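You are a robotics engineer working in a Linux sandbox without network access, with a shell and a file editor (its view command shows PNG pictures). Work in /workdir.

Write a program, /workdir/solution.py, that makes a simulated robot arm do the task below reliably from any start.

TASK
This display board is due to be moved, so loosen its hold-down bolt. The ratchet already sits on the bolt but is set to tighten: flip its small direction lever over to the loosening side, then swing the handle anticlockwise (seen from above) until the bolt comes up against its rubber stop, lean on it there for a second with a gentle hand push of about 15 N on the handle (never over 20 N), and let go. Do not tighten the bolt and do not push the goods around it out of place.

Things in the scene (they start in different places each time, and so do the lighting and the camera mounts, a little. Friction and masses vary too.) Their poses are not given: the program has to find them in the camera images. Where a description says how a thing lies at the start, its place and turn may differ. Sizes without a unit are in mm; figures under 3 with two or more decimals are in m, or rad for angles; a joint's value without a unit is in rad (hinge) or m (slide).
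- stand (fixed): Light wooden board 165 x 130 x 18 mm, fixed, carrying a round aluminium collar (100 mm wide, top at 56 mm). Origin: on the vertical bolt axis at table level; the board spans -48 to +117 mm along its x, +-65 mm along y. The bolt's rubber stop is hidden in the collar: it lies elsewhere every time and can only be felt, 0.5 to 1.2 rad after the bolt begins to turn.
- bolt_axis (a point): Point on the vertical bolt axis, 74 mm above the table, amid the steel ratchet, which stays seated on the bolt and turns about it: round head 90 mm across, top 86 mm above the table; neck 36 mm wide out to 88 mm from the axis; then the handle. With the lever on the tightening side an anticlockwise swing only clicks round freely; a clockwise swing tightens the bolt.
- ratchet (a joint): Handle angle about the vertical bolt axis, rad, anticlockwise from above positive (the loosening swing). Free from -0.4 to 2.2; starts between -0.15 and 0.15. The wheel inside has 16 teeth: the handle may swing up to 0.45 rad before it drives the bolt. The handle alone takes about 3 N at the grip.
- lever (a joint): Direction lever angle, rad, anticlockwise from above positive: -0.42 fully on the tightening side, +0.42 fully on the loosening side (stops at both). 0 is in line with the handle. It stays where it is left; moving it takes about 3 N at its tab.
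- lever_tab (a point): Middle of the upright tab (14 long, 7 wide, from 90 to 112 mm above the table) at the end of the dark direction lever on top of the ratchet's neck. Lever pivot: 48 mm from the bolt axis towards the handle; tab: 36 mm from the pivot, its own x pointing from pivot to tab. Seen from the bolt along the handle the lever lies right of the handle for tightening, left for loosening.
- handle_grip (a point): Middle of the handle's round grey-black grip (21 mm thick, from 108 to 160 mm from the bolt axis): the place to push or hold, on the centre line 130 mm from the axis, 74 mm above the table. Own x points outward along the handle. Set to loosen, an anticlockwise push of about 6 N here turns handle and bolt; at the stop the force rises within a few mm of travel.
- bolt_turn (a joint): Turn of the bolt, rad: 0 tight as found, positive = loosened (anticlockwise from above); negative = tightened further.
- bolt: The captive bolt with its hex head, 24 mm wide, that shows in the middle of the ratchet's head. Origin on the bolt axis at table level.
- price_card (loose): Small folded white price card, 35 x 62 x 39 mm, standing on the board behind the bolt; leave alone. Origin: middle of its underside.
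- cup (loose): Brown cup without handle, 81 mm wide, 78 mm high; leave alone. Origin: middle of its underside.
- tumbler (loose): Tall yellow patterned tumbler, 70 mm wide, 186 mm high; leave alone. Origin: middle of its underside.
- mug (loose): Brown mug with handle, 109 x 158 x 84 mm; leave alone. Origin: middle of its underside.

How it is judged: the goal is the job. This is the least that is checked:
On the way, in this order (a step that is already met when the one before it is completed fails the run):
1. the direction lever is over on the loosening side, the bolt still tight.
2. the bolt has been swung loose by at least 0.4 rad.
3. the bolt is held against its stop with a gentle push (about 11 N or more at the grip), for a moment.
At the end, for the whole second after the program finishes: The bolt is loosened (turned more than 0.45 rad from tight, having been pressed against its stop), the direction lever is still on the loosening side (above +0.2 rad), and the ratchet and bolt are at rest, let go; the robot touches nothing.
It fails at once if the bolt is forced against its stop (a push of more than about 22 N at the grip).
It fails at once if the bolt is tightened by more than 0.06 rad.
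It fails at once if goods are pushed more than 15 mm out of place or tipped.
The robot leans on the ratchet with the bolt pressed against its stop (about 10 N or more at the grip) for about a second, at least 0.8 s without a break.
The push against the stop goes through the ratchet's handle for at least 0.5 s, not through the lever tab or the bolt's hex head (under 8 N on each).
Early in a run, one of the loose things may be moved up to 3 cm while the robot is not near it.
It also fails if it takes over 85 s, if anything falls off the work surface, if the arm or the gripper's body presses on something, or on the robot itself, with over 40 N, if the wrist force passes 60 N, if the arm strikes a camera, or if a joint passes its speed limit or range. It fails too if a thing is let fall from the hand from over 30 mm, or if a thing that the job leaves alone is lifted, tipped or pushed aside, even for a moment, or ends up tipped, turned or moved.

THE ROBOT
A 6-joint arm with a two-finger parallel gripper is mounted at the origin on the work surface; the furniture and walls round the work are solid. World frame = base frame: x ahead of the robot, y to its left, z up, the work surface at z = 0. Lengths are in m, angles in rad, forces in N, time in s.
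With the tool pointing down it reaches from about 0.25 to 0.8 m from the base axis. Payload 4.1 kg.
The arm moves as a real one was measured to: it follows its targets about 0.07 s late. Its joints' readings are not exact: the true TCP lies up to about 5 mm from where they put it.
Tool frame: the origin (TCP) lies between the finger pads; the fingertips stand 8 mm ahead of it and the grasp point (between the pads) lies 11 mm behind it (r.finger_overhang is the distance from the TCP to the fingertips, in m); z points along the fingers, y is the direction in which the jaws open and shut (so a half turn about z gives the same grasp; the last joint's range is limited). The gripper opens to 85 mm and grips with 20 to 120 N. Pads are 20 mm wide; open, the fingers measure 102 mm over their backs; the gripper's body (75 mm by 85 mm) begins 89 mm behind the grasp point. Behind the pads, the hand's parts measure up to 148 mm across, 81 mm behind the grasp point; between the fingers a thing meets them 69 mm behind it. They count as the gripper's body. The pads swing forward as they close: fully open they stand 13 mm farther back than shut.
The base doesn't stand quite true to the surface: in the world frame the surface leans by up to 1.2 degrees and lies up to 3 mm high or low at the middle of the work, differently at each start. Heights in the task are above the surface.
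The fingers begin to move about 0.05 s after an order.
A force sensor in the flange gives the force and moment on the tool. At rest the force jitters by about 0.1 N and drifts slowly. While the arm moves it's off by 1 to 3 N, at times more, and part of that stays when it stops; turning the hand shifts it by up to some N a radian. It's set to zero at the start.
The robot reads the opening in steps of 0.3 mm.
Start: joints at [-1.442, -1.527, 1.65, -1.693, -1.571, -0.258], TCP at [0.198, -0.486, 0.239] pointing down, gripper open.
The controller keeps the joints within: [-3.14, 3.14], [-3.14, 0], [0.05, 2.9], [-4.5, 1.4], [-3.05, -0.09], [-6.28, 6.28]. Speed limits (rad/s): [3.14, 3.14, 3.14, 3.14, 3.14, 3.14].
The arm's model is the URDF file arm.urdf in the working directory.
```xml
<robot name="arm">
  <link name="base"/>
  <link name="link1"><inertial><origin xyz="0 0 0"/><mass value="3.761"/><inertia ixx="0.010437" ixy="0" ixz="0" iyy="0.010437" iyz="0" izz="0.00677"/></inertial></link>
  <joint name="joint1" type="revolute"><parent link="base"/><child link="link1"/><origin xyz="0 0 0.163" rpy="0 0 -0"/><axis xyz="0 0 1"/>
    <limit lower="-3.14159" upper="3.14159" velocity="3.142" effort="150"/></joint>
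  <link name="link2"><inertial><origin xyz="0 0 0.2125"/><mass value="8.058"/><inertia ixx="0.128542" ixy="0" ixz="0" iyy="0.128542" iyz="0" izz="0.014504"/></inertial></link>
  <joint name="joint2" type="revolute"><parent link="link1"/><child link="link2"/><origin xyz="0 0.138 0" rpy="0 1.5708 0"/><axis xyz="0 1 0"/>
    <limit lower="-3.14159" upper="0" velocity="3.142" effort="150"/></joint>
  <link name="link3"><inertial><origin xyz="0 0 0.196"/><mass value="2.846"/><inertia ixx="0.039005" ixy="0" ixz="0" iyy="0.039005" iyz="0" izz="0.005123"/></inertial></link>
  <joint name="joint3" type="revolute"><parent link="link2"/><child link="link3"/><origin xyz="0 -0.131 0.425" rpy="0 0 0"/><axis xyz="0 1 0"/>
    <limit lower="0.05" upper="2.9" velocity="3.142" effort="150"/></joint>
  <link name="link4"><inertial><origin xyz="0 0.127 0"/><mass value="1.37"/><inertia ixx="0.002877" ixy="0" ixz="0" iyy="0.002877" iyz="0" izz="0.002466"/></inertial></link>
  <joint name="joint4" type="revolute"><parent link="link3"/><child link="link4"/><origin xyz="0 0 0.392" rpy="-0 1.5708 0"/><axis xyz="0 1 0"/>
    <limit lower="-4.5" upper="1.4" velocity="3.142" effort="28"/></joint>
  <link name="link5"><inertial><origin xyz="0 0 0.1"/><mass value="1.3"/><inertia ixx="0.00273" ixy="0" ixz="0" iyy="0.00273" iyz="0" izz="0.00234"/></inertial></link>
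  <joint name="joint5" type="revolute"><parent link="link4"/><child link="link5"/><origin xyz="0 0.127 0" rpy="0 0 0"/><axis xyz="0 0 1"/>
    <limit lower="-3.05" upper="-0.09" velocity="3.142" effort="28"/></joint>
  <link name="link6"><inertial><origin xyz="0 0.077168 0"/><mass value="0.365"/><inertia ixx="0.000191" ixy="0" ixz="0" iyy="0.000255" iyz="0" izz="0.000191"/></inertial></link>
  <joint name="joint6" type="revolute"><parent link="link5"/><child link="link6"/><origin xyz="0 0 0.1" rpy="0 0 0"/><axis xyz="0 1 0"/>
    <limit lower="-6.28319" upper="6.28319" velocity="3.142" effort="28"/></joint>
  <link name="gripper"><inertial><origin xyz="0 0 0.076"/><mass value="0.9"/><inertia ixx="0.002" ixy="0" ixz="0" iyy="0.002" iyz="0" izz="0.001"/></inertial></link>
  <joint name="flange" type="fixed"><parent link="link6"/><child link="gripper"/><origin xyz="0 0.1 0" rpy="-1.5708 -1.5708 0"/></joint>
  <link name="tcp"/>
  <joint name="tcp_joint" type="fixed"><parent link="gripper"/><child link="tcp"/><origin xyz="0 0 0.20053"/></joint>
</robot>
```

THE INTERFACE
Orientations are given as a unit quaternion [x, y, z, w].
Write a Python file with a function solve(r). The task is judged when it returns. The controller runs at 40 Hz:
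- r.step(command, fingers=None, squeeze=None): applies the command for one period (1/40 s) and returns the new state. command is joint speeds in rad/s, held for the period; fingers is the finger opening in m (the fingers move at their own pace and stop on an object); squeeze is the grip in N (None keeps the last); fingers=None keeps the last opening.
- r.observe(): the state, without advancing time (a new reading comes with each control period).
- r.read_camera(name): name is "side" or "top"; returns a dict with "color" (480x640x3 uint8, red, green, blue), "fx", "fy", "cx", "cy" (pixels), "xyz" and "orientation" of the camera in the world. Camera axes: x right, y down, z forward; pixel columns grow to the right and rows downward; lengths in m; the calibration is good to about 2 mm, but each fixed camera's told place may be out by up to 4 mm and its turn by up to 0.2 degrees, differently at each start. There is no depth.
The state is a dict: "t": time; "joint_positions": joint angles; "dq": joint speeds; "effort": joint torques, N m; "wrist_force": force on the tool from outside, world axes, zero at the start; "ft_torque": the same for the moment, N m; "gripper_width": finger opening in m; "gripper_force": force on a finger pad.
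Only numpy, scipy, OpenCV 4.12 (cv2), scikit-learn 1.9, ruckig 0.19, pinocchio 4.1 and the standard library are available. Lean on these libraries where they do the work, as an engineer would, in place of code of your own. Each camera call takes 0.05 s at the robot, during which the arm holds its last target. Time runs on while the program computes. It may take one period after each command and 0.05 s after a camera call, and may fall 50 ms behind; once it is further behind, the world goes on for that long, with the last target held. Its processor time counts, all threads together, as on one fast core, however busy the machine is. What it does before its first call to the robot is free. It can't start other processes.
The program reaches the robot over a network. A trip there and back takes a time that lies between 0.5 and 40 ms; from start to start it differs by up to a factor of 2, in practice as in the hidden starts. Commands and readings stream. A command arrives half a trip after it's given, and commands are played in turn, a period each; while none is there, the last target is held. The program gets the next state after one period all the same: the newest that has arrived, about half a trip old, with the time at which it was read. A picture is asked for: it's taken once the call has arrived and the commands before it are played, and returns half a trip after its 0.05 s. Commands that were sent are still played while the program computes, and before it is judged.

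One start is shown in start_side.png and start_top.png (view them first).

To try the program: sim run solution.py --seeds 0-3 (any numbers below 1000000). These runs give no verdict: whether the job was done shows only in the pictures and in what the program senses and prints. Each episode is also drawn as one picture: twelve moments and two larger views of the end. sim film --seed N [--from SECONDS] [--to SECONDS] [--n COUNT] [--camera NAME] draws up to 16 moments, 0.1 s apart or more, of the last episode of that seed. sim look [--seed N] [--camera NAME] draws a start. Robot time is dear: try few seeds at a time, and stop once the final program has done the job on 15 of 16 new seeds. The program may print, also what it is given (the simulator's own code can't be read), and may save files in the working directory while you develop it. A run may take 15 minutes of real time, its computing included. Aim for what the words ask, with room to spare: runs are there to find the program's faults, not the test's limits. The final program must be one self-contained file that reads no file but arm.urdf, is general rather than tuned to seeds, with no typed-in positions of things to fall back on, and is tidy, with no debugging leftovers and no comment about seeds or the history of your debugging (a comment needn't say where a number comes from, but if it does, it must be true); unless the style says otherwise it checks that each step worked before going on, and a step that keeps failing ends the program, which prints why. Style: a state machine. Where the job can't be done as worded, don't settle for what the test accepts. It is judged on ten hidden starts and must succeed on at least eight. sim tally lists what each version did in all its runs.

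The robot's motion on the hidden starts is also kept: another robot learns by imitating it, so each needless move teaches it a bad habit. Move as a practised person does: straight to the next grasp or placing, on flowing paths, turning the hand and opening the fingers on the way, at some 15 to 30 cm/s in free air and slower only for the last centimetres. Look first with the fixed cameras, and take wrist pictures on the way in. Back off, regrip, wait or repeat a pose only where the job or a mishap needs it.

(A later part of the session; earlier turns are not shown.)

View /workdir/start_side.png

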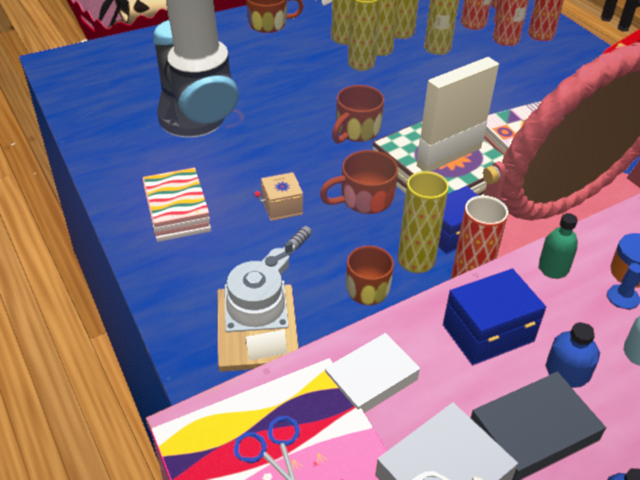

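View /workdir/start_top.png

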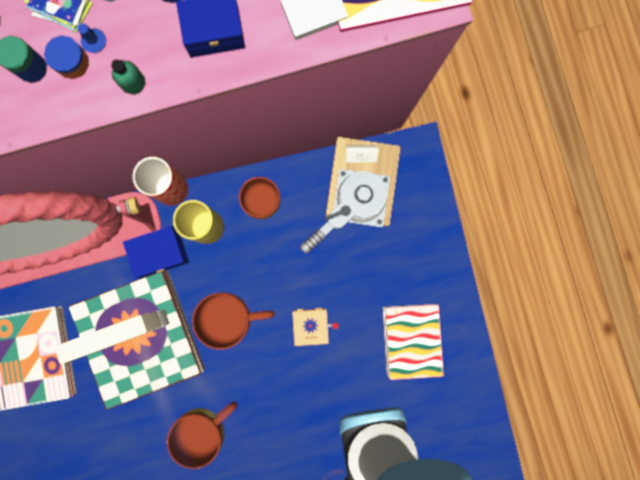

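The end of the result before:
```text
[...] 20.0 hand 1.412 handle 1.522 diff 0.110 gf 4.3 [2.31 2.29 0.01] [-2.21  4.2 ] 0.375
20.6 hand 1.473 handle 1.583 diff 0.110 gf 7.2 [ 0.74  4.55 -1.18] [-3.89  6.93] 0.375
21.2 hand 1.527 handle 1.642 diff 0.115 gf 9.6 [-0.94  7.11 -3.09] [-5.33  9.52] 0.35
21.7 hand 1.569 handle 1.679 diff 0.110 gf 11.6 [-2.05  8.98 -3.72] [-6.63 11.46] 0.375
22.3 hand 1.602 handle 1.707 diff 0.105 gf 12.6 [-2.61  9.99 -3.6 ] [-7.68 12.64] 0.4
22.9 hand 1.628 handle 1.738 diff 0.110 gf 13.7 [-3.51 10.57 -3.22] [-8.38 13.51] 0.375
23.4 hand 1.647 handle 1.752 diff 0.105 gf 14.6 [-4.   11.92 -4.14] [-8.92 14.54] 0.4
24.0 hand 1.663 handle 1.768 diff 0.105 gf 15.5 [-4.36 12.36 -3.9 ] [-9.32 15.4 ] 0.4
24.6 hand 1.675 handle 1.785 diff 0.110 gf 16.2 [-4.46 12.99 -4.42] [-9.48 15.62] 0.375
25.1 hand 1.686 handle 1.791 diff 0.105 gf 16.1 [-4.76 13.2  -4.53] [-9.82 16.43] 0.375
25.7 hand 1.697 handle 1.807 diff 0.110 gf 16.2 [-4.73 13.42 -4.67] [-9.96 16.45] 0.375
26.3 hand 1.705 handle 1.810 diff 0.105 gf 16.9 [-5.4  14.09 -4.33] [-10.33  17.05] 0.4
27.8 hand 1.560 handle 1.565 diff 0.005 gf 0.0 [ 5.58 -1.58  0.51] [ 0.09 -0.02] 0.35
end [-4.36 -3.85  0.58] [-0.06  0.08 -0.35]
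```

```bash
cd /workdir; cat > dev/hex.py <<'E'
import sys;sys.path.insert(0,'dev')
from plot import *
def hexangle(p,S):
    best=None
    rr,th=np.meshgrid(np.arange(.0105,.0146,.0005),np.arange(0,2*np.pi,np.pi/36))
    v=p.sample(S.origin+np.dstack([rr*np.cos(th),rr*np.sin(th),rr*0+HZ])).mean(1)
    c=(v*np.exp(6j*th[:,0])).mean();return np.angle(c)/6,abs(c)
HZ=.093
if __name__=='__main__':
  rows=[]
  for f in sorted(glob.glob('data/r_*.pkl'))[-int(sys.argv[1]):]:
    log,pics,marks,R,t,P,Pc,Fo=load(f)
    S=find_ratchet(Picture(pics[0][2]),Picture(pics[1][2]))[1];H=[];T=[]
    for n,i,c in pics[1:]:
        if n!='side':continue
        p=Picture(c);i=min(max(i,1),len(t)-1);d=Pc[i-1]-R.origin;ah=np.arctan2(d[1],d[0])%(2*np.pi) if i>1 else R.angle
        s=best_of(p,[replace(S,angle=a) for a in ah+np.arange(-.3,.4,.005)])
        h,m=hexangle(p,S);H.append(h);u=np.unwrap(H,period=np.pi/3)
        print('%.1f handle %.3f bolt %.3f (%.1f) rel %.3f gf %.1f lever %.2f'%(t[i],s.angle-R.angle,u[-1]-u[0],m,s.angle-R.angle-u[-1]+u[0],2*log[i-1][1]['gripper_force'],read_lever(p,s) or 0))
        U,V=np.meshgrid(np.arange(-.03,.11,.0005),np.arange(.03,-.03,-.0005));T.append(p.sample(s.to_world(np.dstack([U,V,U*0+.09]))))
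    T+=[T[0]*0]*(-len(T)%7);rows+=[np.hstack(T[i:i+7]) for i in range(0,len(T),7)]
  cv2.imwrite('pics/c.png',np.vstack(rows).astype(np.uint8))
E
python dev/hex.py 2 | grep -v DBG
```

View /workdir/pics/c.png

```text
0.2 handle 0.015 bolt 0.000 (5.7) rel 0.015 gf 0.0 lever -0.38
6.4 handle 0.070 bolt -0.003 (5.7) rel 0.073 gf 0.0 lever 0.40
7.2 handle 0.072 bolt -0.003 (5.8) rel 0.074 gf 0.0 lever 0.40
7.7 handle 0.183 bolt 0.031 (5.0) rel 0.152 gf 5.6 lever 0.40
8.3 handle 0.325 bolt 0.141 (5.3) rel 0.184 gf 6.0 lever 0.43
8.8 handle 0.417 bolt 0.248 (5.2) rel 0.169 gf 5.7 lever 0.40
9.4 handle 0.488 bolt 0.292 (5.6) rel 0.196 gf 5.6 lever 0.32
10.0 handle 0.523 bolt 0.355 (5.6) rel 0.168 gf 5.6 lever 0.35
10.6 handle 0.560 bolt 0.390 (5.4) rel 0.170 gf 5.6 lever 0.35
11.1 handle 0.597 bolt 0.443 (5.3) rel 0.154 gf 5.6 lever 0.35
11.7 handle 0.637 bolt 0.496 (5.0) rel 0.141 gf 5.6 lever 0.35
12.2 handle 0.671 bolt 0.526 (4.7) rel 0.145 gf 5.6 lever 0.38
12.8 handle 0.701 bolt 0.602 (4.7) rel 0.099 gf 5.6 lever 0.38
13.4 handle 0.717 bolt 0.609 (5.8) rel 0.109 gf 5.6 lever 0.45
13.9 handle 0.741 bolt 0.618 (6.9) rel 0.123 gf 5.6 lever 0.48
14.5 handle 0.813 bolt 0.652 (7.0) rel 0.161 gf 6.2 lever 0.35
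15.1 handle 0.795 bolt 0.648 (7.1) rel 0.147 gf 6.8 lever 0.48
15.7 handle 0.813 bolt 0.646 (7.1) rel 0.167 gf 7.1 lever 0.48
16.2 handle 0.833 bolt 0.645 (7.0) rel 0.187 gf 7.3 lever 0.50
16.8 handle 0.851 bolt 0.647 (7.1) rel 0.204 gf 5.8 lever 0.50
17.4 handle 0.937 bolt 0.645 (7.1) rel 0.292 gf 5.5 lever 0.35
17.9 handle 0.972 bolt 0.643 (7.1) rel 0.328 gf 4.8 lever 0.32
18.5 handle 0.968 bolt 0.645 (7.0) rel 0.323 gf 3.6 lever 0.45
19.0 handle 1.000 bolt 0.647 (7.1) rel 0.354 gf 2.8 lever 0.48
19.6 handle 1.042 bolt 0.647 (7.1) rel 0.396 gf 2.2 lever 0.48
20.2 handle 1.081 bolt 0.645 (7.1) rel 0.436 gf 1.6 lever 0.48
20.7 handle 1.121 bolt 0.644 (7.1) rel 0.477 gf 2.4 lever 0.50
21.3 handle 1.149 bolt 0.648 (7.0) rel 0.501 gf 4.2 lever 0.50
21.9 handle 1.174 bolt 0.646 (7.0) rel 0.528 gf 5.4 lever 0.50
22.4 handle 1.184 bolt 0.647 (7.1) rel 0.537 gf 6.2 lever 0.50
23.0 handle 1.195 bolt 0.646 (7.0) rel 0.549 gf 6.8 lever 0.52
23.6 handle 1.201 bolt 0.644 (7.0) rel 0.558 gf 7.2 lever 0.50
24.1 handle 1.202 bolt 0.644 (7.0) rel 0.558 gf 7.5 lever 0.52
25.6 handle 1.180 bolt 0.646 (7.0) rel 0.534 gf 0.0 lever 0.52
0.2 handle 0.010 bolt 0.000 (5.0) rel 0.010 gf 0.0 lever -0.35
6.8 handle 0.080 bolt 0.001 (4.9) rel 0.079 gf 0.0 lever 0.38
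7.6 handle 0.082 bolt -0.003 (5.0) rel 0.084 gf 0.0 lever 0.38
8.2 handle 0.188 bolt -0.004 (5.1) rel 0.192 gf 3.0 lever 0.40
8.7 handle 0.320 bolt 0.023 (5.7) rel 0.297 gf 5.6 lever 0.40
9.3 handle 0.447 bolt 0.103 (4.0) rel 0.344 gf 5.5 lever 0.30
9.9 handle 0.499 bolt 0.152 (5.3) rel 0.347 gf 5.5 lever 0.30
10.4 handle 0.548 bolt 0.247 (4.3) rel 0.301 gf 5.5 lever 0.32
11.0 handle 0.606 bolt 0.345 (5.4) rel 0.261 gf 5.5 lever 0.30
11.6 handle 0.659 bolt 0.346 (6.6) rel 0.313 gf 5.5 lever 0.32
12.1 handle 0.709 bolt 0.373 (5.9) rel 0.336 gf 5.5 lever 0.35
12.7 handle 0.768 bolt 0.422 (5.0) rel 0.346 gf 5.6 lever 0.35
13.3 handle 0.817 bolt 0.481 (5.0) rel 0.336 gf 5.6 lever 0.38
13.8 handle 0.871 bolt 0.506 (4.8) rel 0.365 gf 5.7 lever 0.38
14.4 handle 0.931 bolt 0.592 (4.1) rel 0.339 gf 5.7 lever 0.38
14.9 handle 0.985 bolt 0.683 (4.4) rel 0.302 gf 5.8 lever 0.38
15.5 handle 1.045 bolt 0.754 (4.1) rel 0.291 gf 5.8 lever 0.38
16.1 handle 1.105 bolt 0.815 (4.8) rel 0.290 gf 5.9 lever 0.38
16.6 handle 1.165 bolt 0.874 (4.9) rel 0.290 gf 6.0 lever 0.38
17.2 handle 1.224 bolt 0.872 (4.9) rel 0.353 gf 6.0 lever 0.35
17.8 handle 1.285 bolt 0.873 (4.9) rel 0.412 gf 5.5 lever 0.38
18.3 handle 1.335 bolt 0.874 (5.0) rel 0.462 gf 4.7 lever 0.40
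18.9 handle 1.401 bolt 0.872 (4.9) rel 0.529 gf 3.9 lever 0.38
19.5 handle 1.467 bolt 0.872 (4.9) rel 0.594 gf 1.3 lever 0.43
20.0 handle 1.522 bolt 0.874 (4.9) rel 0.648 gf 4.3 lever 0.38
20.6 handle 1.583 bolt 0.880 (5.0) rel 0.703 gf 7.2 lever 0.38
21.2 handle 1.642 bolt 0.876 (5.2) rel 0.766 gf 9.6 lever 0.35
21.7 handle 1.679 bolt 0.893 (5.9) rel 0.786 gf 11.6 lever 0.38
22.3 handle 1.707 bolt 0.894 (5.6) rel 0.813 gf 12.6 lever 0.40
22.9 handle 1.738 bolt 0.894 (5.4) rel 0.844 gf 13.7 lever 0.38
23.4 handle 1.752 bolt 0.897 (5.6) rel 0.856 gf 14.6 lever 0.40
24.0 handle 1.768 bolt 0.899 (5.3) rel 0.869 gf 15.5 lever 0.40
24.6 handle 1.785 bolt 0.899 (5.2) rel 0.885 gf 16.2 lever 0.38
25.1 handle 1.791 bolt 0.908 (5.3) rel 0.883 gf 16.1 lever 0.38
25.7 handle 1.807 bolt 0.911 (5.5) rel 0.896 gf 16.2 lever 0.38
26.3 handle 1.810 bolt 0.919 (5.5) rel 0.890 gf 16.9 lever 0.40
27.8 handle 1.565 bolt 0.894 (5.7) rel 0.671 gf 0.0 lever 0.35
```

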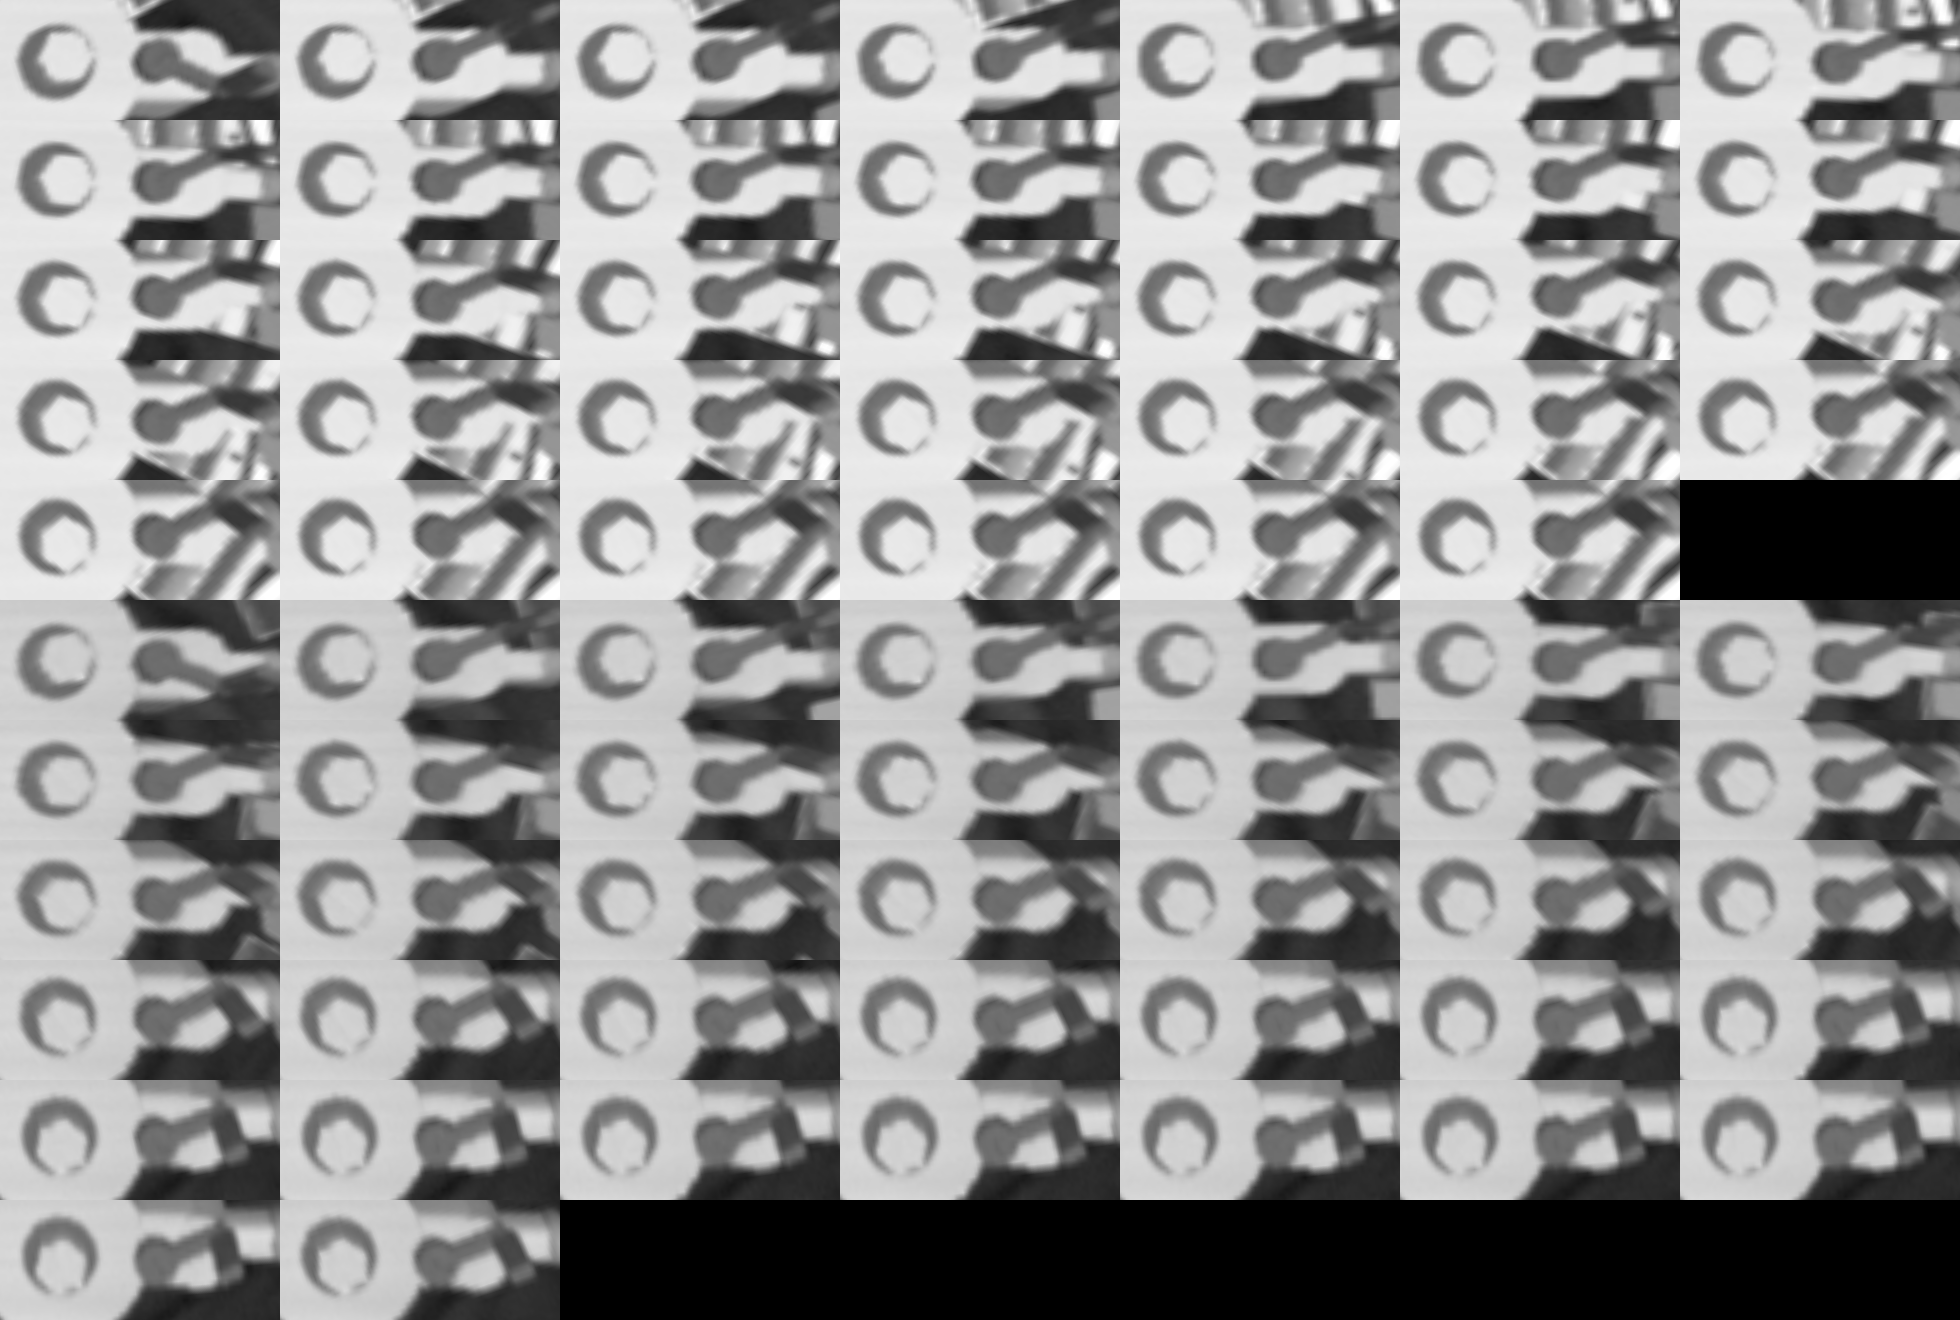

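```bash
cd /workdir; cat > dev/flip.py <<'E'
import sys;sys.path.insert(0,'dev')
from plot import *
ims=[]
for f in sorted(glob.glob('data/r_*.pkl'))[-int(sys.argv[1]):]:
    log,pics,marks,R,t,P,Pc,Fo=load(f);M=-np.array([s['ft_torque'] for c,s in log]);m=dict(marks)
    i,j=m[sys.argv[2]],m[sys.argv[3]]+12
    B=np.array([R.outward,R.forward,UP]);mm=(M-M[i-3:i].mean(0))@B.T/.29;gf=np.array([2*s['gripper_force'] for c,s in log])
    v=(P-R.origin)@R.forward*100;sl=slice(i-25,j)
    ims.append(panel(t[sl],[mm[sl,0],-mm[sl,1],v[sl],gf[sl]],-5,9,1,[(n,k-sl.start) for n,k in marks if sl.start<=k<j],h=300,w=950))
ims+=[ims[0]*0]*(len(ims)%2)
cv2.imwrite('pics/p.png',np.vstack([np.hstack(ims[i:i+2]) for i in range(0,len(ims),2)]))
E
python dev/flip.py 4 flip tohandle >/dev/null
```

View /workdir/pics/p.png

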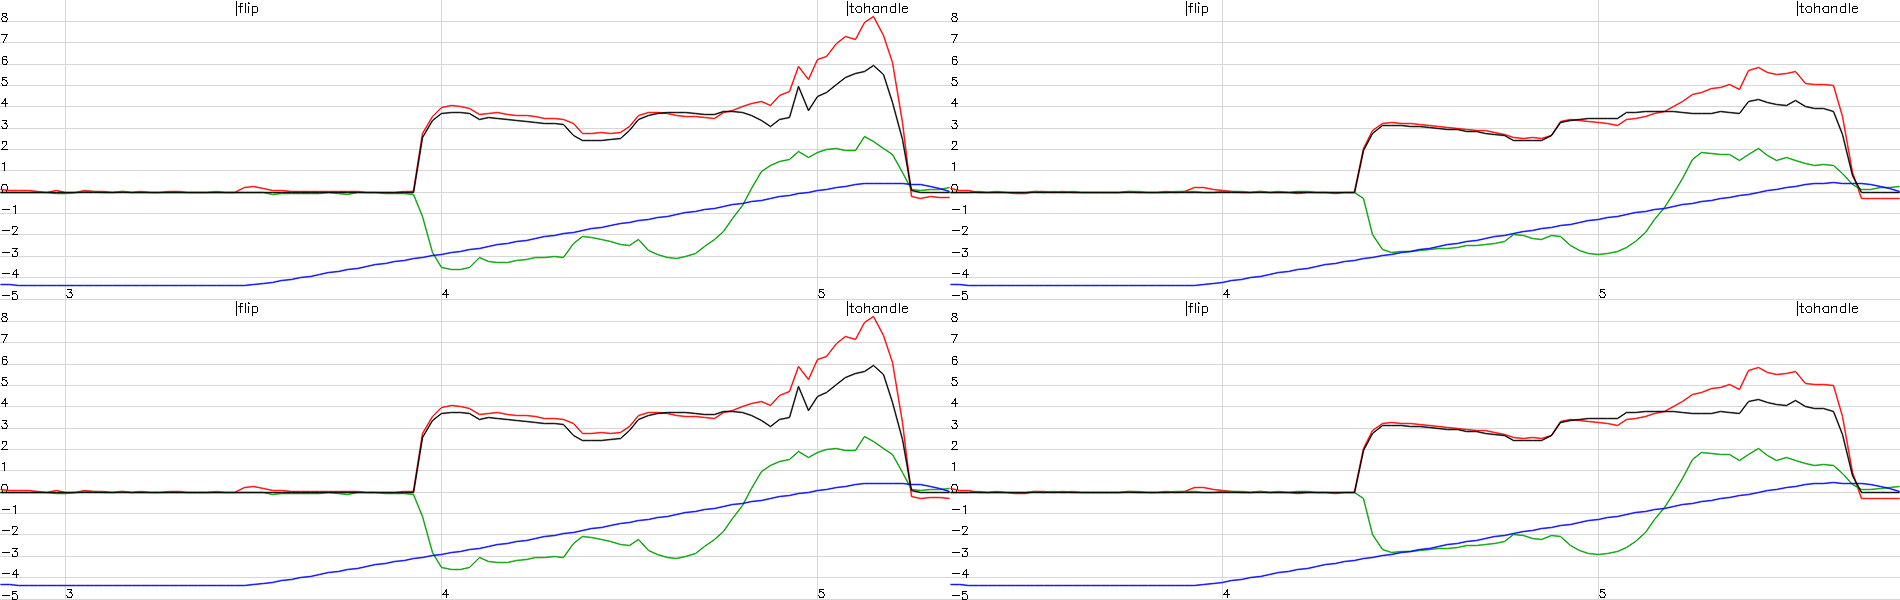

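```bash
cd /workdir; python - <<'E'
s=open('solution.py').read()
head=s[:s.index('def find_ratchet')]
a=head.index('"""');b=head.index('from dataclasses')
head='''"""Loosen the display board's hold-down bolt with the ratchet that sits on it.

The shut fingers serve as one fingertip: they push the direction lever over, move
out behind the grip and push the handle round until the stop is felt. Sideways
forces are taken from the wrist moment, which is far steadier than the wrist force.

Ratchet frame: origin on the bolt axis at table level, u out along the handle,
v anticlockwise, z up. Units are m, rad, N and s.
"""
'''+head[b:]
head=head.replace("from dataclasses import dataclass, replace\n","from collections import Counter\nfrom dataclasses import dataclass, replace\nfrom enum import Enum, auto\n")
a=head.index('LEAST_SWING');b=head.index('def heading')
head=head[:a]+'''MOST_SWING = 2.35                            # lowest start to the end of the handle's range
LEAST_SWING = 0.45
LEVER_OVER = 0.25                            # lever angle that counts as set to loosen

# The hand
PAD_HALF_WIDTH, PADS_HALF_THICKNESS = 0.010, 0.0085
MOMENT_ARM = 0.29                            # wrist moment per newton at the fingertips
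MAX_JOINT_SPEED = 2.5

# Seeing
MIN_CONTRAST = 20.0                          # grey levels across the model's edges

# Moving
LEVER_TIP_Z, HANDLE_TIP_Z = 0.099, 0.064     # fingertip heights for the two pushes
CLEAR_Z = 0.16                               # fingertip height clear of the ratchet
GAP = 0.012                                  # left for errors of place when coming down
FREE_SPEED, NEAR_SPEED, PUSH_SPEED, RELEASE_SPEED = 0.28, 0.16, 0.04, 0.09
BUMP_FORCE, TOUCH_FORCE, TAB_FORCE_LIMIT = 9.0, 1.0, 7.0
LEAN_FORCE, LEAN_BAND, LEAN_TIME = 15.0, 1.2, 1.1
MAX_TRIES = 3


class Mishap(Exception):
    """A step went wrong in a way that a fresh look and another try may cure."""


class Failure(Exception):
    """The job cannot be finished."""


'''+head[b:]
head=head.replace('''BODY_EDGES = np.vstack([''','''PIVOT_EDGES = arc_edges(PIVOT_U, PIVOT_RADIUS, LEVER_Z, False, (0.9, 2 * np.pi - 0.9))
BODY_EDGES = np.vstack([''').replace('''    arc_edges(PIVOT_U, PIVOT_RADIUS, LEVER_Z, False, (0.9, 2 * np.pi - 0.9)),
''','''    PIVOT_EDGES,
''').replace('''def best_of(picture, ratchets):
    return ratchets[int(np.argmax(picture.contrast(ratchets, BODY_EDGES)))]''','''def best_of(picture, ratchets, edges=BODY_EDGES):
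    return ratchets[int(np.argmax(picture.contrast(ratchets, edges)))]''')
head=head.replace('''PIVOT_EDGES = arc''','''LEVER_ANGLES = np.linspace(-0.6, 0.6, 41)
LEVER_EDGES = [lever_edges(angle) for angle in LEVER_ANGLES]
PIVOT_EDGES = arc''')
tail='''def find_ratchet(top, side):
    """The ratchet's pose, and its pose as the side camera alone sees it."""
    turns = np.arange(0, 2 * np.pi, 0.04)
    guess = best_of(top, [Ratchet(origin, a) for origin in ring_candidates(top) for a in turns])
    from_top, top_contrast = refine(top, guess)
    shifts = np.arange(-0.021, 0.022, 0.002)
    guess = best_of(side, [replace(from_top, origin=from_top.origin + [dx, dy, 0])
                           for dx in shifts for dy in shifts])
    from_side, side_contrast = refine(side, guess)
    if min(top_contrast, side_contrast) < MIN_CONTRAST:
        raise Mishap("the ratchet does not show in both cameras")
    origin = triangulate([(top, from_top), (side, from_side)])
    return Ratchet(origin, from_top.angle), from_side


def read_angles(picture, ratchet):
    """Handle angle and lever angle, given the ratchet's place and rough handle angle."""
    turned = [replace(ratchet, angle=ratchet.angle + d) for d in np.arange(-0.35, 0.35, 0.01)]
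    ratchet = best_of(picture, turned, PIVOT_EDGES)
    scores = [picture.contrast([ratchet], edges)[0] for edges in LEVER_EDGES]
    if max(scores) < MIN_CONTRAST:
        raise Mishap("the lever does not show in the picture")
    return ratchet.angle, LEVER_ANGLES[int(np.argmax(scores))]


# ---------------------------------------------------------------- moving

class Arm:
    """Streams fingertip poses to the robot and reports the force that the fingers exert."""

    def __init__(self, robot):
        self.model = pin.buildModelFromUrdf("arm.urdf")
        tcp = self.model.frames[self.model.getFrameId("tcp")]
        ahead = tcp.placement * pin.SE3(np.eye(3), robot.finger_overhang * UP)
        self.frame = self.model.addFrame(pin.Frame("tip", tcp.parentJoint, ahead, pin.FrameType.OP_FRAME))
        self.data = self.model.createData()
        self.robot = robot
        self.state = robot.observe()
        self.q = np.array(self.state["joint_positions"])
        pose = self.pose_at(self.q)
        self.target, self.rotation = pose.translation.copy(), pose.rotation.copy()
        self.speed = 0.0
        self.readings, self.zero = [np.zeros(3)], np.zeros(3)

    def pose_at(self, q):
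        pin.framesForwardKinematics(self.model, self.data, q)
        return self.data.oMf[self.frame].copy()

    @property
    def tip(self):
        return self.pose_at(np.array(self.state["joint_positions"])).translation.copy()

    @property
    def push(self):
        """Force of the downward-pointing fingers on what they touch, in world axes."""
        return self.readings[-1] - self.zero

    def tare(self):
        self.zero = np.median(self.readings[-7:], axis=0)

    def step(self, target, rotation=None):
        """Send the fingertips to a pose within one control period."""
        rotation = self.rotation if rotation is None else rotation
        q = self.q
        for _ in range(3):
            pose = self.pose_at(q)
            error = np.r_[target - pose.translation, pin.log3(rotation @ pose.rotation.T)]
            jacobian = pin.computeFrameJacobian(self.model, self.data, q, self.frame,
                                                pin.LOCAL_WORLD_ALIGNED)
            q = q + np.linalg.solve(jacobian, error)
        speeds = (q - self.q) / DT
        if np.abs(speeds).max() > MAX_JOINT_SPEED:
            raise Failure("the path cannot be followed within the joint speed limits")
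        self.state = self.robot.step(speeds, fingers=0.0)
        self.speed = np.linalg.norm(target - self.target) / DT
        self.q, self.target, self.rotation = q, target, rotation
        moment, force = self.state["ft_torque"], self.state["wrist_force"]
        self.readings.append(np.array([moment[1] / MOMENT_ARM, -moment[0] / MOMENT_ARM, -force[2]]))

    def glide(self, corners, speed, end_speed=0.0, rotation=None, guarded=True):
        """Move on a smooth curve that rounds off the corners and ends at the last one."""
        points = np.vstack([self.target, corners])
        degree = min(3, len(points) - 1)
        knots = np.r_[[0] * degree, np.linspace(0, 1, len(points) - degree + 1), [1] * degree]
        curve = BSpline(knots, points, degree)(np.linspace(0, 1, 400))
        lengths = np.r_[0, np.cumsum(np.linalg.norm(np.diff(curve, axis=0), axis=1))]

        request, timing = ruckig.InputParameter(1), ruckig.Trajectory(1)
        request.current_velocity, request.target_velocity = [self.speed], [end_speed]
        request.target_position = [lengths[-1]]
        request.max_velocity, request.max_jerk = [speed], [4.0]
        request.max_acceleration, request.min_acceleration = [0.7], [-0.35]
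        ruckig.Ruckig(1).calculate(request, timing)

        start = self.rotation
        turn = np.zeros(3) if rotation is None else pin.log3(rotation @ start.T)
        for t in np.linspace(0, timing.duration, int(np.ceil(timing.duration / DT)) + 1)[1:]:
            length = timing.at_time(t)[0][0]
            share = min(1.0, length / (0.9 * lengths[-1]))
            self.step(np.array([np.interp(length, lengths, c) for c in curve.T]),
                      pin.exp3(turn * share * share * (3 - 2 * share)) @ start)
            if guarded and np.linalg.norm(self.push) > BUMP_FORCE:
                raise Mishap("the fingers met something on their way")
        self.speed = end_speed


class PushRegulator:
    """Chooses the speed along the swing: steady while the handle runs, then easing up to
    the leaning force at a rate that suits the stiffness felt over the last millimetres."""

    RUNNING_FORCE = 7.5     # up to this the bolt counts as running
    SOFTEST = 350.0         # N/m
    LAG, SETTLING = 0.13, 0.25

    def __init__(self):
        self.places, self.forces = [], []

    def speed(self, place, force):
        self.places.append(place)
        self.forces.append(force)
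        earlier = np.flatnonzero(np.array(self.places) < place - 0.0015)
        if force < self.RUNNING_FORCE or earlier.size == 0 or len(self.forces) < 3:
            return PUSH_SPEED
        k = earlier[-1]
        stiffness = max(self.SOFTEST, (force - self.forces[k]) / (place - self.places[k]))
        expected = force + self.LAG * (force - self.forces[-3]) / (2 * DT)
        return float(np.clip((LEAN_FORCE - expected) / (stiffness * self.SETTLING),
                             -PUSH_SPEED, PUSH_SPEED))


class Stroke:
    """Carries a corner of the shut fingers round the bolt axis, against the handle's grip.

    The hand turns by only part of the swing: that keeps the same corner on the grip, and
    turning shifts the force readings. It yields along the handle and up or down, so that
    the push stays square to the handle."""

    TURN_SHARE = 0.4
    YIELD_RATE = np.array([0.0005, 0.0, 0.0002])    # m/s per N along u, v, z
    YIELD_LIMIT = np.array([0.010, 0.0, 0.003])
    CORNER = np.array([-PADS_HALF_THICKNESS, PAD_HALF_WIDTH, 0.0])

    def __init__(self, arm, ratchet):
        self.arm = arm
        self.ratchet = replace(ratchet, angle=ratchet.angle - GAP / GRIP_U)
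        self.first_angle, self.first_rotation = self.ratchet.angle, arm.rotation
        self.corner = ratchet.to_world(self.CORNER) - ratchet.origin
        self.yielded = np.zeros(3)
        self.travel = 0.0

    def tip_target(self):
        contact = self.ratchet.to_world([GRIP_U, -GRIP_RADIUS, HANDLE_TIP_Z] + self.yielded)
        return contact - self.hand_turn() @ self.corner

    def hand_turn(self):
        return pin.exp3(self.TURN_SHARE * (self.ratchet.angle - self.first_angle) * UP)

    @property
    def force(self):
        return self.arm.push @ self.ratchet.forward

    @property
    def place(self):
        """Measured travel of the fingers, which lags the commanded travel."""
        return self.travel + (self.arm.tip - self.arm.target) @ self.ratchet.forward

    def advance(self, speed):
        push = self.arm.push
        sideways = np.array([push @ self.ratchet.outward, 0.0, push[2]])
        self.yielded = np.clip(self.yielded - self.YIELD_RATE * sideways * DT,
                               -self.YIELD_LIMIT, self.YIELD_LIMIT)
        self.travel += speed * DT
        self.ratchet = replace(self.ratchet, angle=self.first_angle + self.travel / GRIP_U)
        self.arm.step(self.tip_target(), self.hand_turn() @ self.first_rotation)


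# ---------------------------------------------------------------- the job

class State(Enum):
    LOOK = auto()
    REACH_LEVER = auto()
    FLIP_LEVER = auto()
    REACH_HANDLE = auto()
    SWING = auto()
    LEAN = auto()
    LET_GO = auto()
    CHECK = auto()
    WITHDRAW = auto()
    DONE = auto()


class Job:
    """One method per state; each checks its own result and returns the next state."""

    TAB_U = PIVOT_U + LEVER_LENGTH * np.cos(LEVER_THROW)
    TAB_V = LEVER_LENGTH * np.sin(LEVER_THROW)
    TAB_REACH = TAB_HALF_WIDTH * np.cos(LEVER_THROW) + TAB_HALF_LENGTH * np.sin(LEVER_THROW)

    def __init__(self, robot):
        self.robot = robot
        self.arm = Arm(robot)
        self.home = self.arm.target
        self.ratchet = self.side_view = self.first_angle = None
        self.stroke = self.regulator = None

    def run(self):
        state, mishaps = State.LOOK, Counter()
        while state is not State.DONE:
            try:
                state = getattr(self, state.name.lower())()
            except Mishap as mishap:
                mishaps[state] += 1
                if mishaps[state] == MAX_TRIES:
                    raise Failure(f"{state.name} failed {MAX_TRIES} times: {mishap}") from mishap
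                print(f"{state.name}: {mishap}; trying again")
                state = State.WITHDRAW

    def picture(self, camera):
        return Picture(self.robot.read_camera(camera))

    def see_lever(self, handle_angle):
        """Update the handle angle from the side camera and return the lever angle."""
        angle, lever = read_angles(self.picture("side"), replace(self.side_view, angle=handle_angle))
        self.ratchet = replace(self.ratchet, angle=angle)
        return lever

    def hand_rotation(self):
        """Fingers down with their stiff, narrow side leading; the nearer of the two ways."""
        x = self.ratchet.forward * np.copysign(1, self.ratchet.forward @ self.arm.rotation[:, 0])
        return np.column_stack([x, np.cross(-UP, x), -UP])

    def come_down(self, end, lead_in, speed):
        """Curve down to a point and arrive there moving anticlockwise at pushing speed."""
        foot = end - 0.008 * self.ratchet.forward
        self.arm.glide([*lead_in, foot + 0.025 * UP, foot, end], speed, PUSH_SPEED, self.hand_rotation())
        self.arm.tare()

    def from_afar(self, end):
        above = end - 0.008 * self.ratchet.forward
        above[2] = CLEAR_Z + 0.03
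        return [(self.arm.target + above) / 2, above]

    def look(self):
        top, side = self.picture("top"), self.picture("side")
        self.ratchet, self.side_view = find_ratchet(top, side)
        if self.first_angle is None:
            self.first_angle = self.ratchet.angle
        _, lever = read_angles(top, self.ratchet) if False else read_angles(side, self.side_view)
        return State.REACH_HANDLE if lever > LEVER_OVER else State.REACH_LEVER

    def reach_lever(self):
        v = -self.TAB_V - self.TAB_REACH - PAD_HALF_WIDTH - GAP
        end = self.ratchet.to_world([self.TAB_U, v, LEVER_TIP_Z])
        self.come_down(end, self.from_afar(end), FREE_SPEED)
        return State.FLIP_LEVER

    def flip_lever(self):
        """Feel for the tab, then push it through its throw and a little further."""
        arm, forward = self.arm, self.ratchet.forward
        start = arm.target
        while arm.push @ forward < TOUCH_FORCE:
            if (arm.target - start) @ forward > GAP + 0.022:
                raise Mishap("the fingers missed the lever's tab")
            arm.step(arm.target + PUSH_SPEED * DT * forward)
        end = arm.tip @ forward + 2 * self.TAB_V + 0.003
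        while (left := end - arm.target @ forward) > 0.0002 and arm.push @ forward < TAB_FORCE_LIMIT:
            arm.step(arm.target + min(PUSH_SPEED, np.sqrt(0.5 * left)) * DT * forward)
        arm.speed = 0.0
        lever = self.see_lever(self.ratchet.angle)
        if lever < LEVER_OVER:
            raise Mishap(f"the lever is at {lever:+.2f} rad, not over on the loosening side")
        print(f"lever over, at {lever:+.2f} rad")
        return State.REACH_HANDLE

    def reach_handle(self):
        end = Stroke(self.arm, self.ratchet).tip_target()
        if self.arm.target[2] > CLEAR_Z:
            self.come_down(end, self.from_afar(end), FREE_SPEED)
        else:
            off_the_tab = self.arm.target - 0.015 * self.ratchet.forward + 0.003 * UP
            beside_grip = end - 0.008 * self.ratchet.forward + 0.038 * UP
            self.come_down(end, [off_the_tab, beside_grip], NEAR_SPEED)
        return State.SWING

    def swing(self):
        """Push the handle round until the force has risen to the leaning force."""
        self.stroke = stroke = Stroke(self.arm, self.ratchet)
        self.regulator = PushRegulator()
        last_touch, deadline = 0.0, self.arm.state["t"] + 15.0
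        while stroke.force < LEAN_FORCE - LEAN_BAND:
            if stroke.force > TOUCH_FORCE:
                last_touch = stroke.travel
            if stroke.travel - last_touch > 0.04:
                raise Mishap("the fingers are not on the handle")
            if stroke.ratchet.angle - self.first_angle > MOST_SWING or self.arm.state["t"] > deadline:
                raise Mishap("no stop was felt")
            stroke.advance(self.regulator.speed(stroke.place, stroke.force))
        if stroke.ratchet.angle - self.first_angle < LEAST_SWING:
            raise Mishap("the handle jammed before the stop could have been reached")
        return State.LEAN

    def lean(self):
        stroke, held = self.stroke, []
        deadline = self.arm.state["t"] + 5.0
        while len(held) * DT < LEAN_TIME:
            if stroke.force < PushRegulator.RUNNING_FORCE:
                raise Mishap("the handle gave way under the push")
            if self.arm.state["t"] > deadline:
                raise Mishap("the push against the stop did not settle")
            stroke.advance(self.regulator.speed(stroke.place, stroke.force))
            held = held + [stroke.force] if abs(stroke.force - LEAN_FORCE) < 2 * LEAN_BAND else []
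        print(f"leant on the stop with {np.mean(held):.1f} N (peak {max(self.regulator.forces):.1f} N)")
        return State.LET_GO

    def let_go(self):
        """Ease back until the handle no longer follows, then lift away."""
        stroke, speed = self.stroke, 0.0
        limit = stroke.travel - 0.06
        while stroke.force > 2 * TOUCH_FORCE and stroke.travel > limit:
            speed = min(RELEASE_SPEED, speed + 0.5 * DT)
            stroke.advance(-speed)
        behind = self.arm.target - 0.015 * stroke.ratchet.forward
        self.arm.glide([behind, behind + (CLEAR_Z - behind[2]) * UP], NEAR_SPEED)
        return State.CHECK

    def check(self):
        lever = self.see_lever(self.stroke.ratchet.angle + 0.1)
        swung = self.ratchet.angle - self.first_angle
        if lever < LEVER_OVER or swung < LEAST_SWING:
            raise Mishap(f"the lever is at {lever:+.2f} rad and the handle has swung {swung:.2f} rad")
        print(f"done: handle swung {swung:.2f} rad, lever at {lever:+.2f} rad")
        return State.DONE

    def withdraw(self):
        """Back off, rise and leave the cameras a free view."""
        arm = self.arm
        if np.linalg.norm(arm.target - self.home) > 0.01:
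            push = arm.push * [1, 1, 0]
            behind = arm.target - 0.002 * push
            above = np.r_[behind[:2], self.home[2]]
            arm.speed = 0.0
            arm.glide([behind + 0.001 * UP, (behind + above) / 2, above, self.home], FREE_SPEED, guarded=False)
            arm.tare()
        return State.LOOK


def solve(r):
    try:
        Job(r).run()
    except Failure as failure:
        print(f"giving up: {failure}")
'''.replace("read_angles(top, self.ratchet) if False else ","")
open('solution.py','w').write(head+tail)
E
cat > dev/wrap.py <<'E'

_solve=solve
def solve(r):
    import pickle,time
    class W:
        finger_overhang=r.finger_overhang
        log=[];pics=[];marks=[]
        def observe(s): return r.observe()
        def read_camera(s,n):
            c=r.read_camera(n);s.pics.append((n,len(s.log),c));return c
        def step(s,c,**k):
            st=r.step(c,**k);s.log.append((np.array(c),st));return st
    w=W()
    for st in State:
        n=st.name.lower()
        if hasattr(Job,n):
            def mk(f,n):
                def g(self): w.marks.append((n,len(w.log)));return f(self)
                return g
            setattr(Job,n,mk(getattr(Job,n),n))
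    try: _solve(w)
    finally:
        n='data/r_%d.pkl'%int(time.time()*1000);print(n)
        pickle.dump((w.log,w.pics,w.marks),open(n,'wb'))
E
cat > dev/stiff.py <<'E'
import sys;sys.path.insert(0,'.')
from solution import *
for K in (300,450,1000,2500,4000):
  out=[]
  for lat in (1,2,3):
   pk=[];ts=[]
   for off in np.arange(0,.001,.0002):
    g=PushRegulator();xc=[0.]*8;x=0;H=[(0,6.)]*8;Fs=[];Ka=9000
    for i in range(200):
        xc.append(xc[-1]+g.speed(*H[-lat])*DT)
        x+=(xc[-3]-x)*.55
        F=6+max(0,x-.03-off)/(1/K+1/Ka);H.append((x-F/Ka,F+np.random.randn()*.05));Fs.append(F)
    Fs=np.array(Fs);pk.append(Fs.max());ts.append((np.flatnonzero(abs(Fs-15)>1.2)[-1]-np.argmax(Fs>6.1))*DT)
   out.append('peak %.1f settle %.2f'%(max(pk),max(ts)))
  print(K,out)
E
python dev/stiff.py; python - <<'E'
import sys;sys.path.insert(0,'dev')
from plot import *
for f in sorted(glob.glob('data/r_*.pkl')):
    log,pics,marks,R,t,P,Pc,Fo=load(f);S=find_ratchet(Picture(pics[0][2]),Picture(pics[1][2]))[1];o=[]
    for n,i,c in pics[1:]:
        i=min(max(i,1),len(t)-1);d=Pc[i-1]-R.origin;ah=np.arctan2(d[1],d[0])%(2*np.pi)+.12 if i>1 else R.angle
        a,l=read_angles(Picture(c),replace(S,angle=ah));o.append('%.2f/%.2f'%(a-ah,l))
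    print(*o)
E
```

```text
300 ['peak 15.0 settle 0.88', 'peak 15.1 settle 0.85', 'peak 15.0 settle 0.83']
450 ['peak 15.1 settle 0.70', 'peak 15.1 settle 0.68', 'peak 15.1 settle 0.65']
1000 ['peak 15.1 settle 0.62', 'peak 15.1 settle 0.58', 'peak 15.1 settle 0.50']
2500 ['peak 15.0 settle 0.45', 'peak 15.8 settle 0.33', 'peak 18.0 settle 0.25']
4000 ['peak 16.3 settle 0.25', 'peak 19.1 settle 0.23', 'peak 21.9 settle 0.58']
0.01/-0.36 0.19/0.39 0.00/0.39
0.00/-0.33 0.19/0.39 0.06/0.33
0.01/-0.36 0.21/0.42 0.06/0.39 0.02/0.42 0.02/0.39 0.03/0.39 0.03/0.36 0.03/0.36 0.03/0.36 0.03/0.36 0.03/0.36 0.02/0.39 0.02/0.39 0.02/0.39 0.03/0.36 0.02/0.36 0.02/0.36 0.02/0.36 0.01/0.39 0.02/0.36 0.02/0.36 0.02/0.36 0.02/0.39 0.02/0.36 0.01/0.42 0.02/0.39 0.02/0.39 0.02/0.39 0.03/0.33 0.02/0.39 0.02/0.36 0.02/0.39 0.02/0.39 0.15/0.36
0.00/-0.33 0.22/0.39 0.07/0.39 0.03/0.36 0.02/0.36 0.03/0.33 0.02/0.36 0.02/0.36 0.02/0.36 0.01/0.36 0.01/0.39 0.01/0.36 0.01/0.36 0.01/0.36 0.00/0.36 0.00/0.36 0.00/0.36 0.00/0.36 0.00/0.36 0.00/0.33 0.00/0.36 0.00/0.36 0.00/0.33 0.00/0.39 0.00/0.33 0.00/0.36 0.00/0.33 0.00/0.36 0.00/0.36 0.00/0.36 0.00/0.36 0.00/0.36 0.00/0.33 0.00/0.33 0.00/0.36 0.00/0.36 -0.11/0.33
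```

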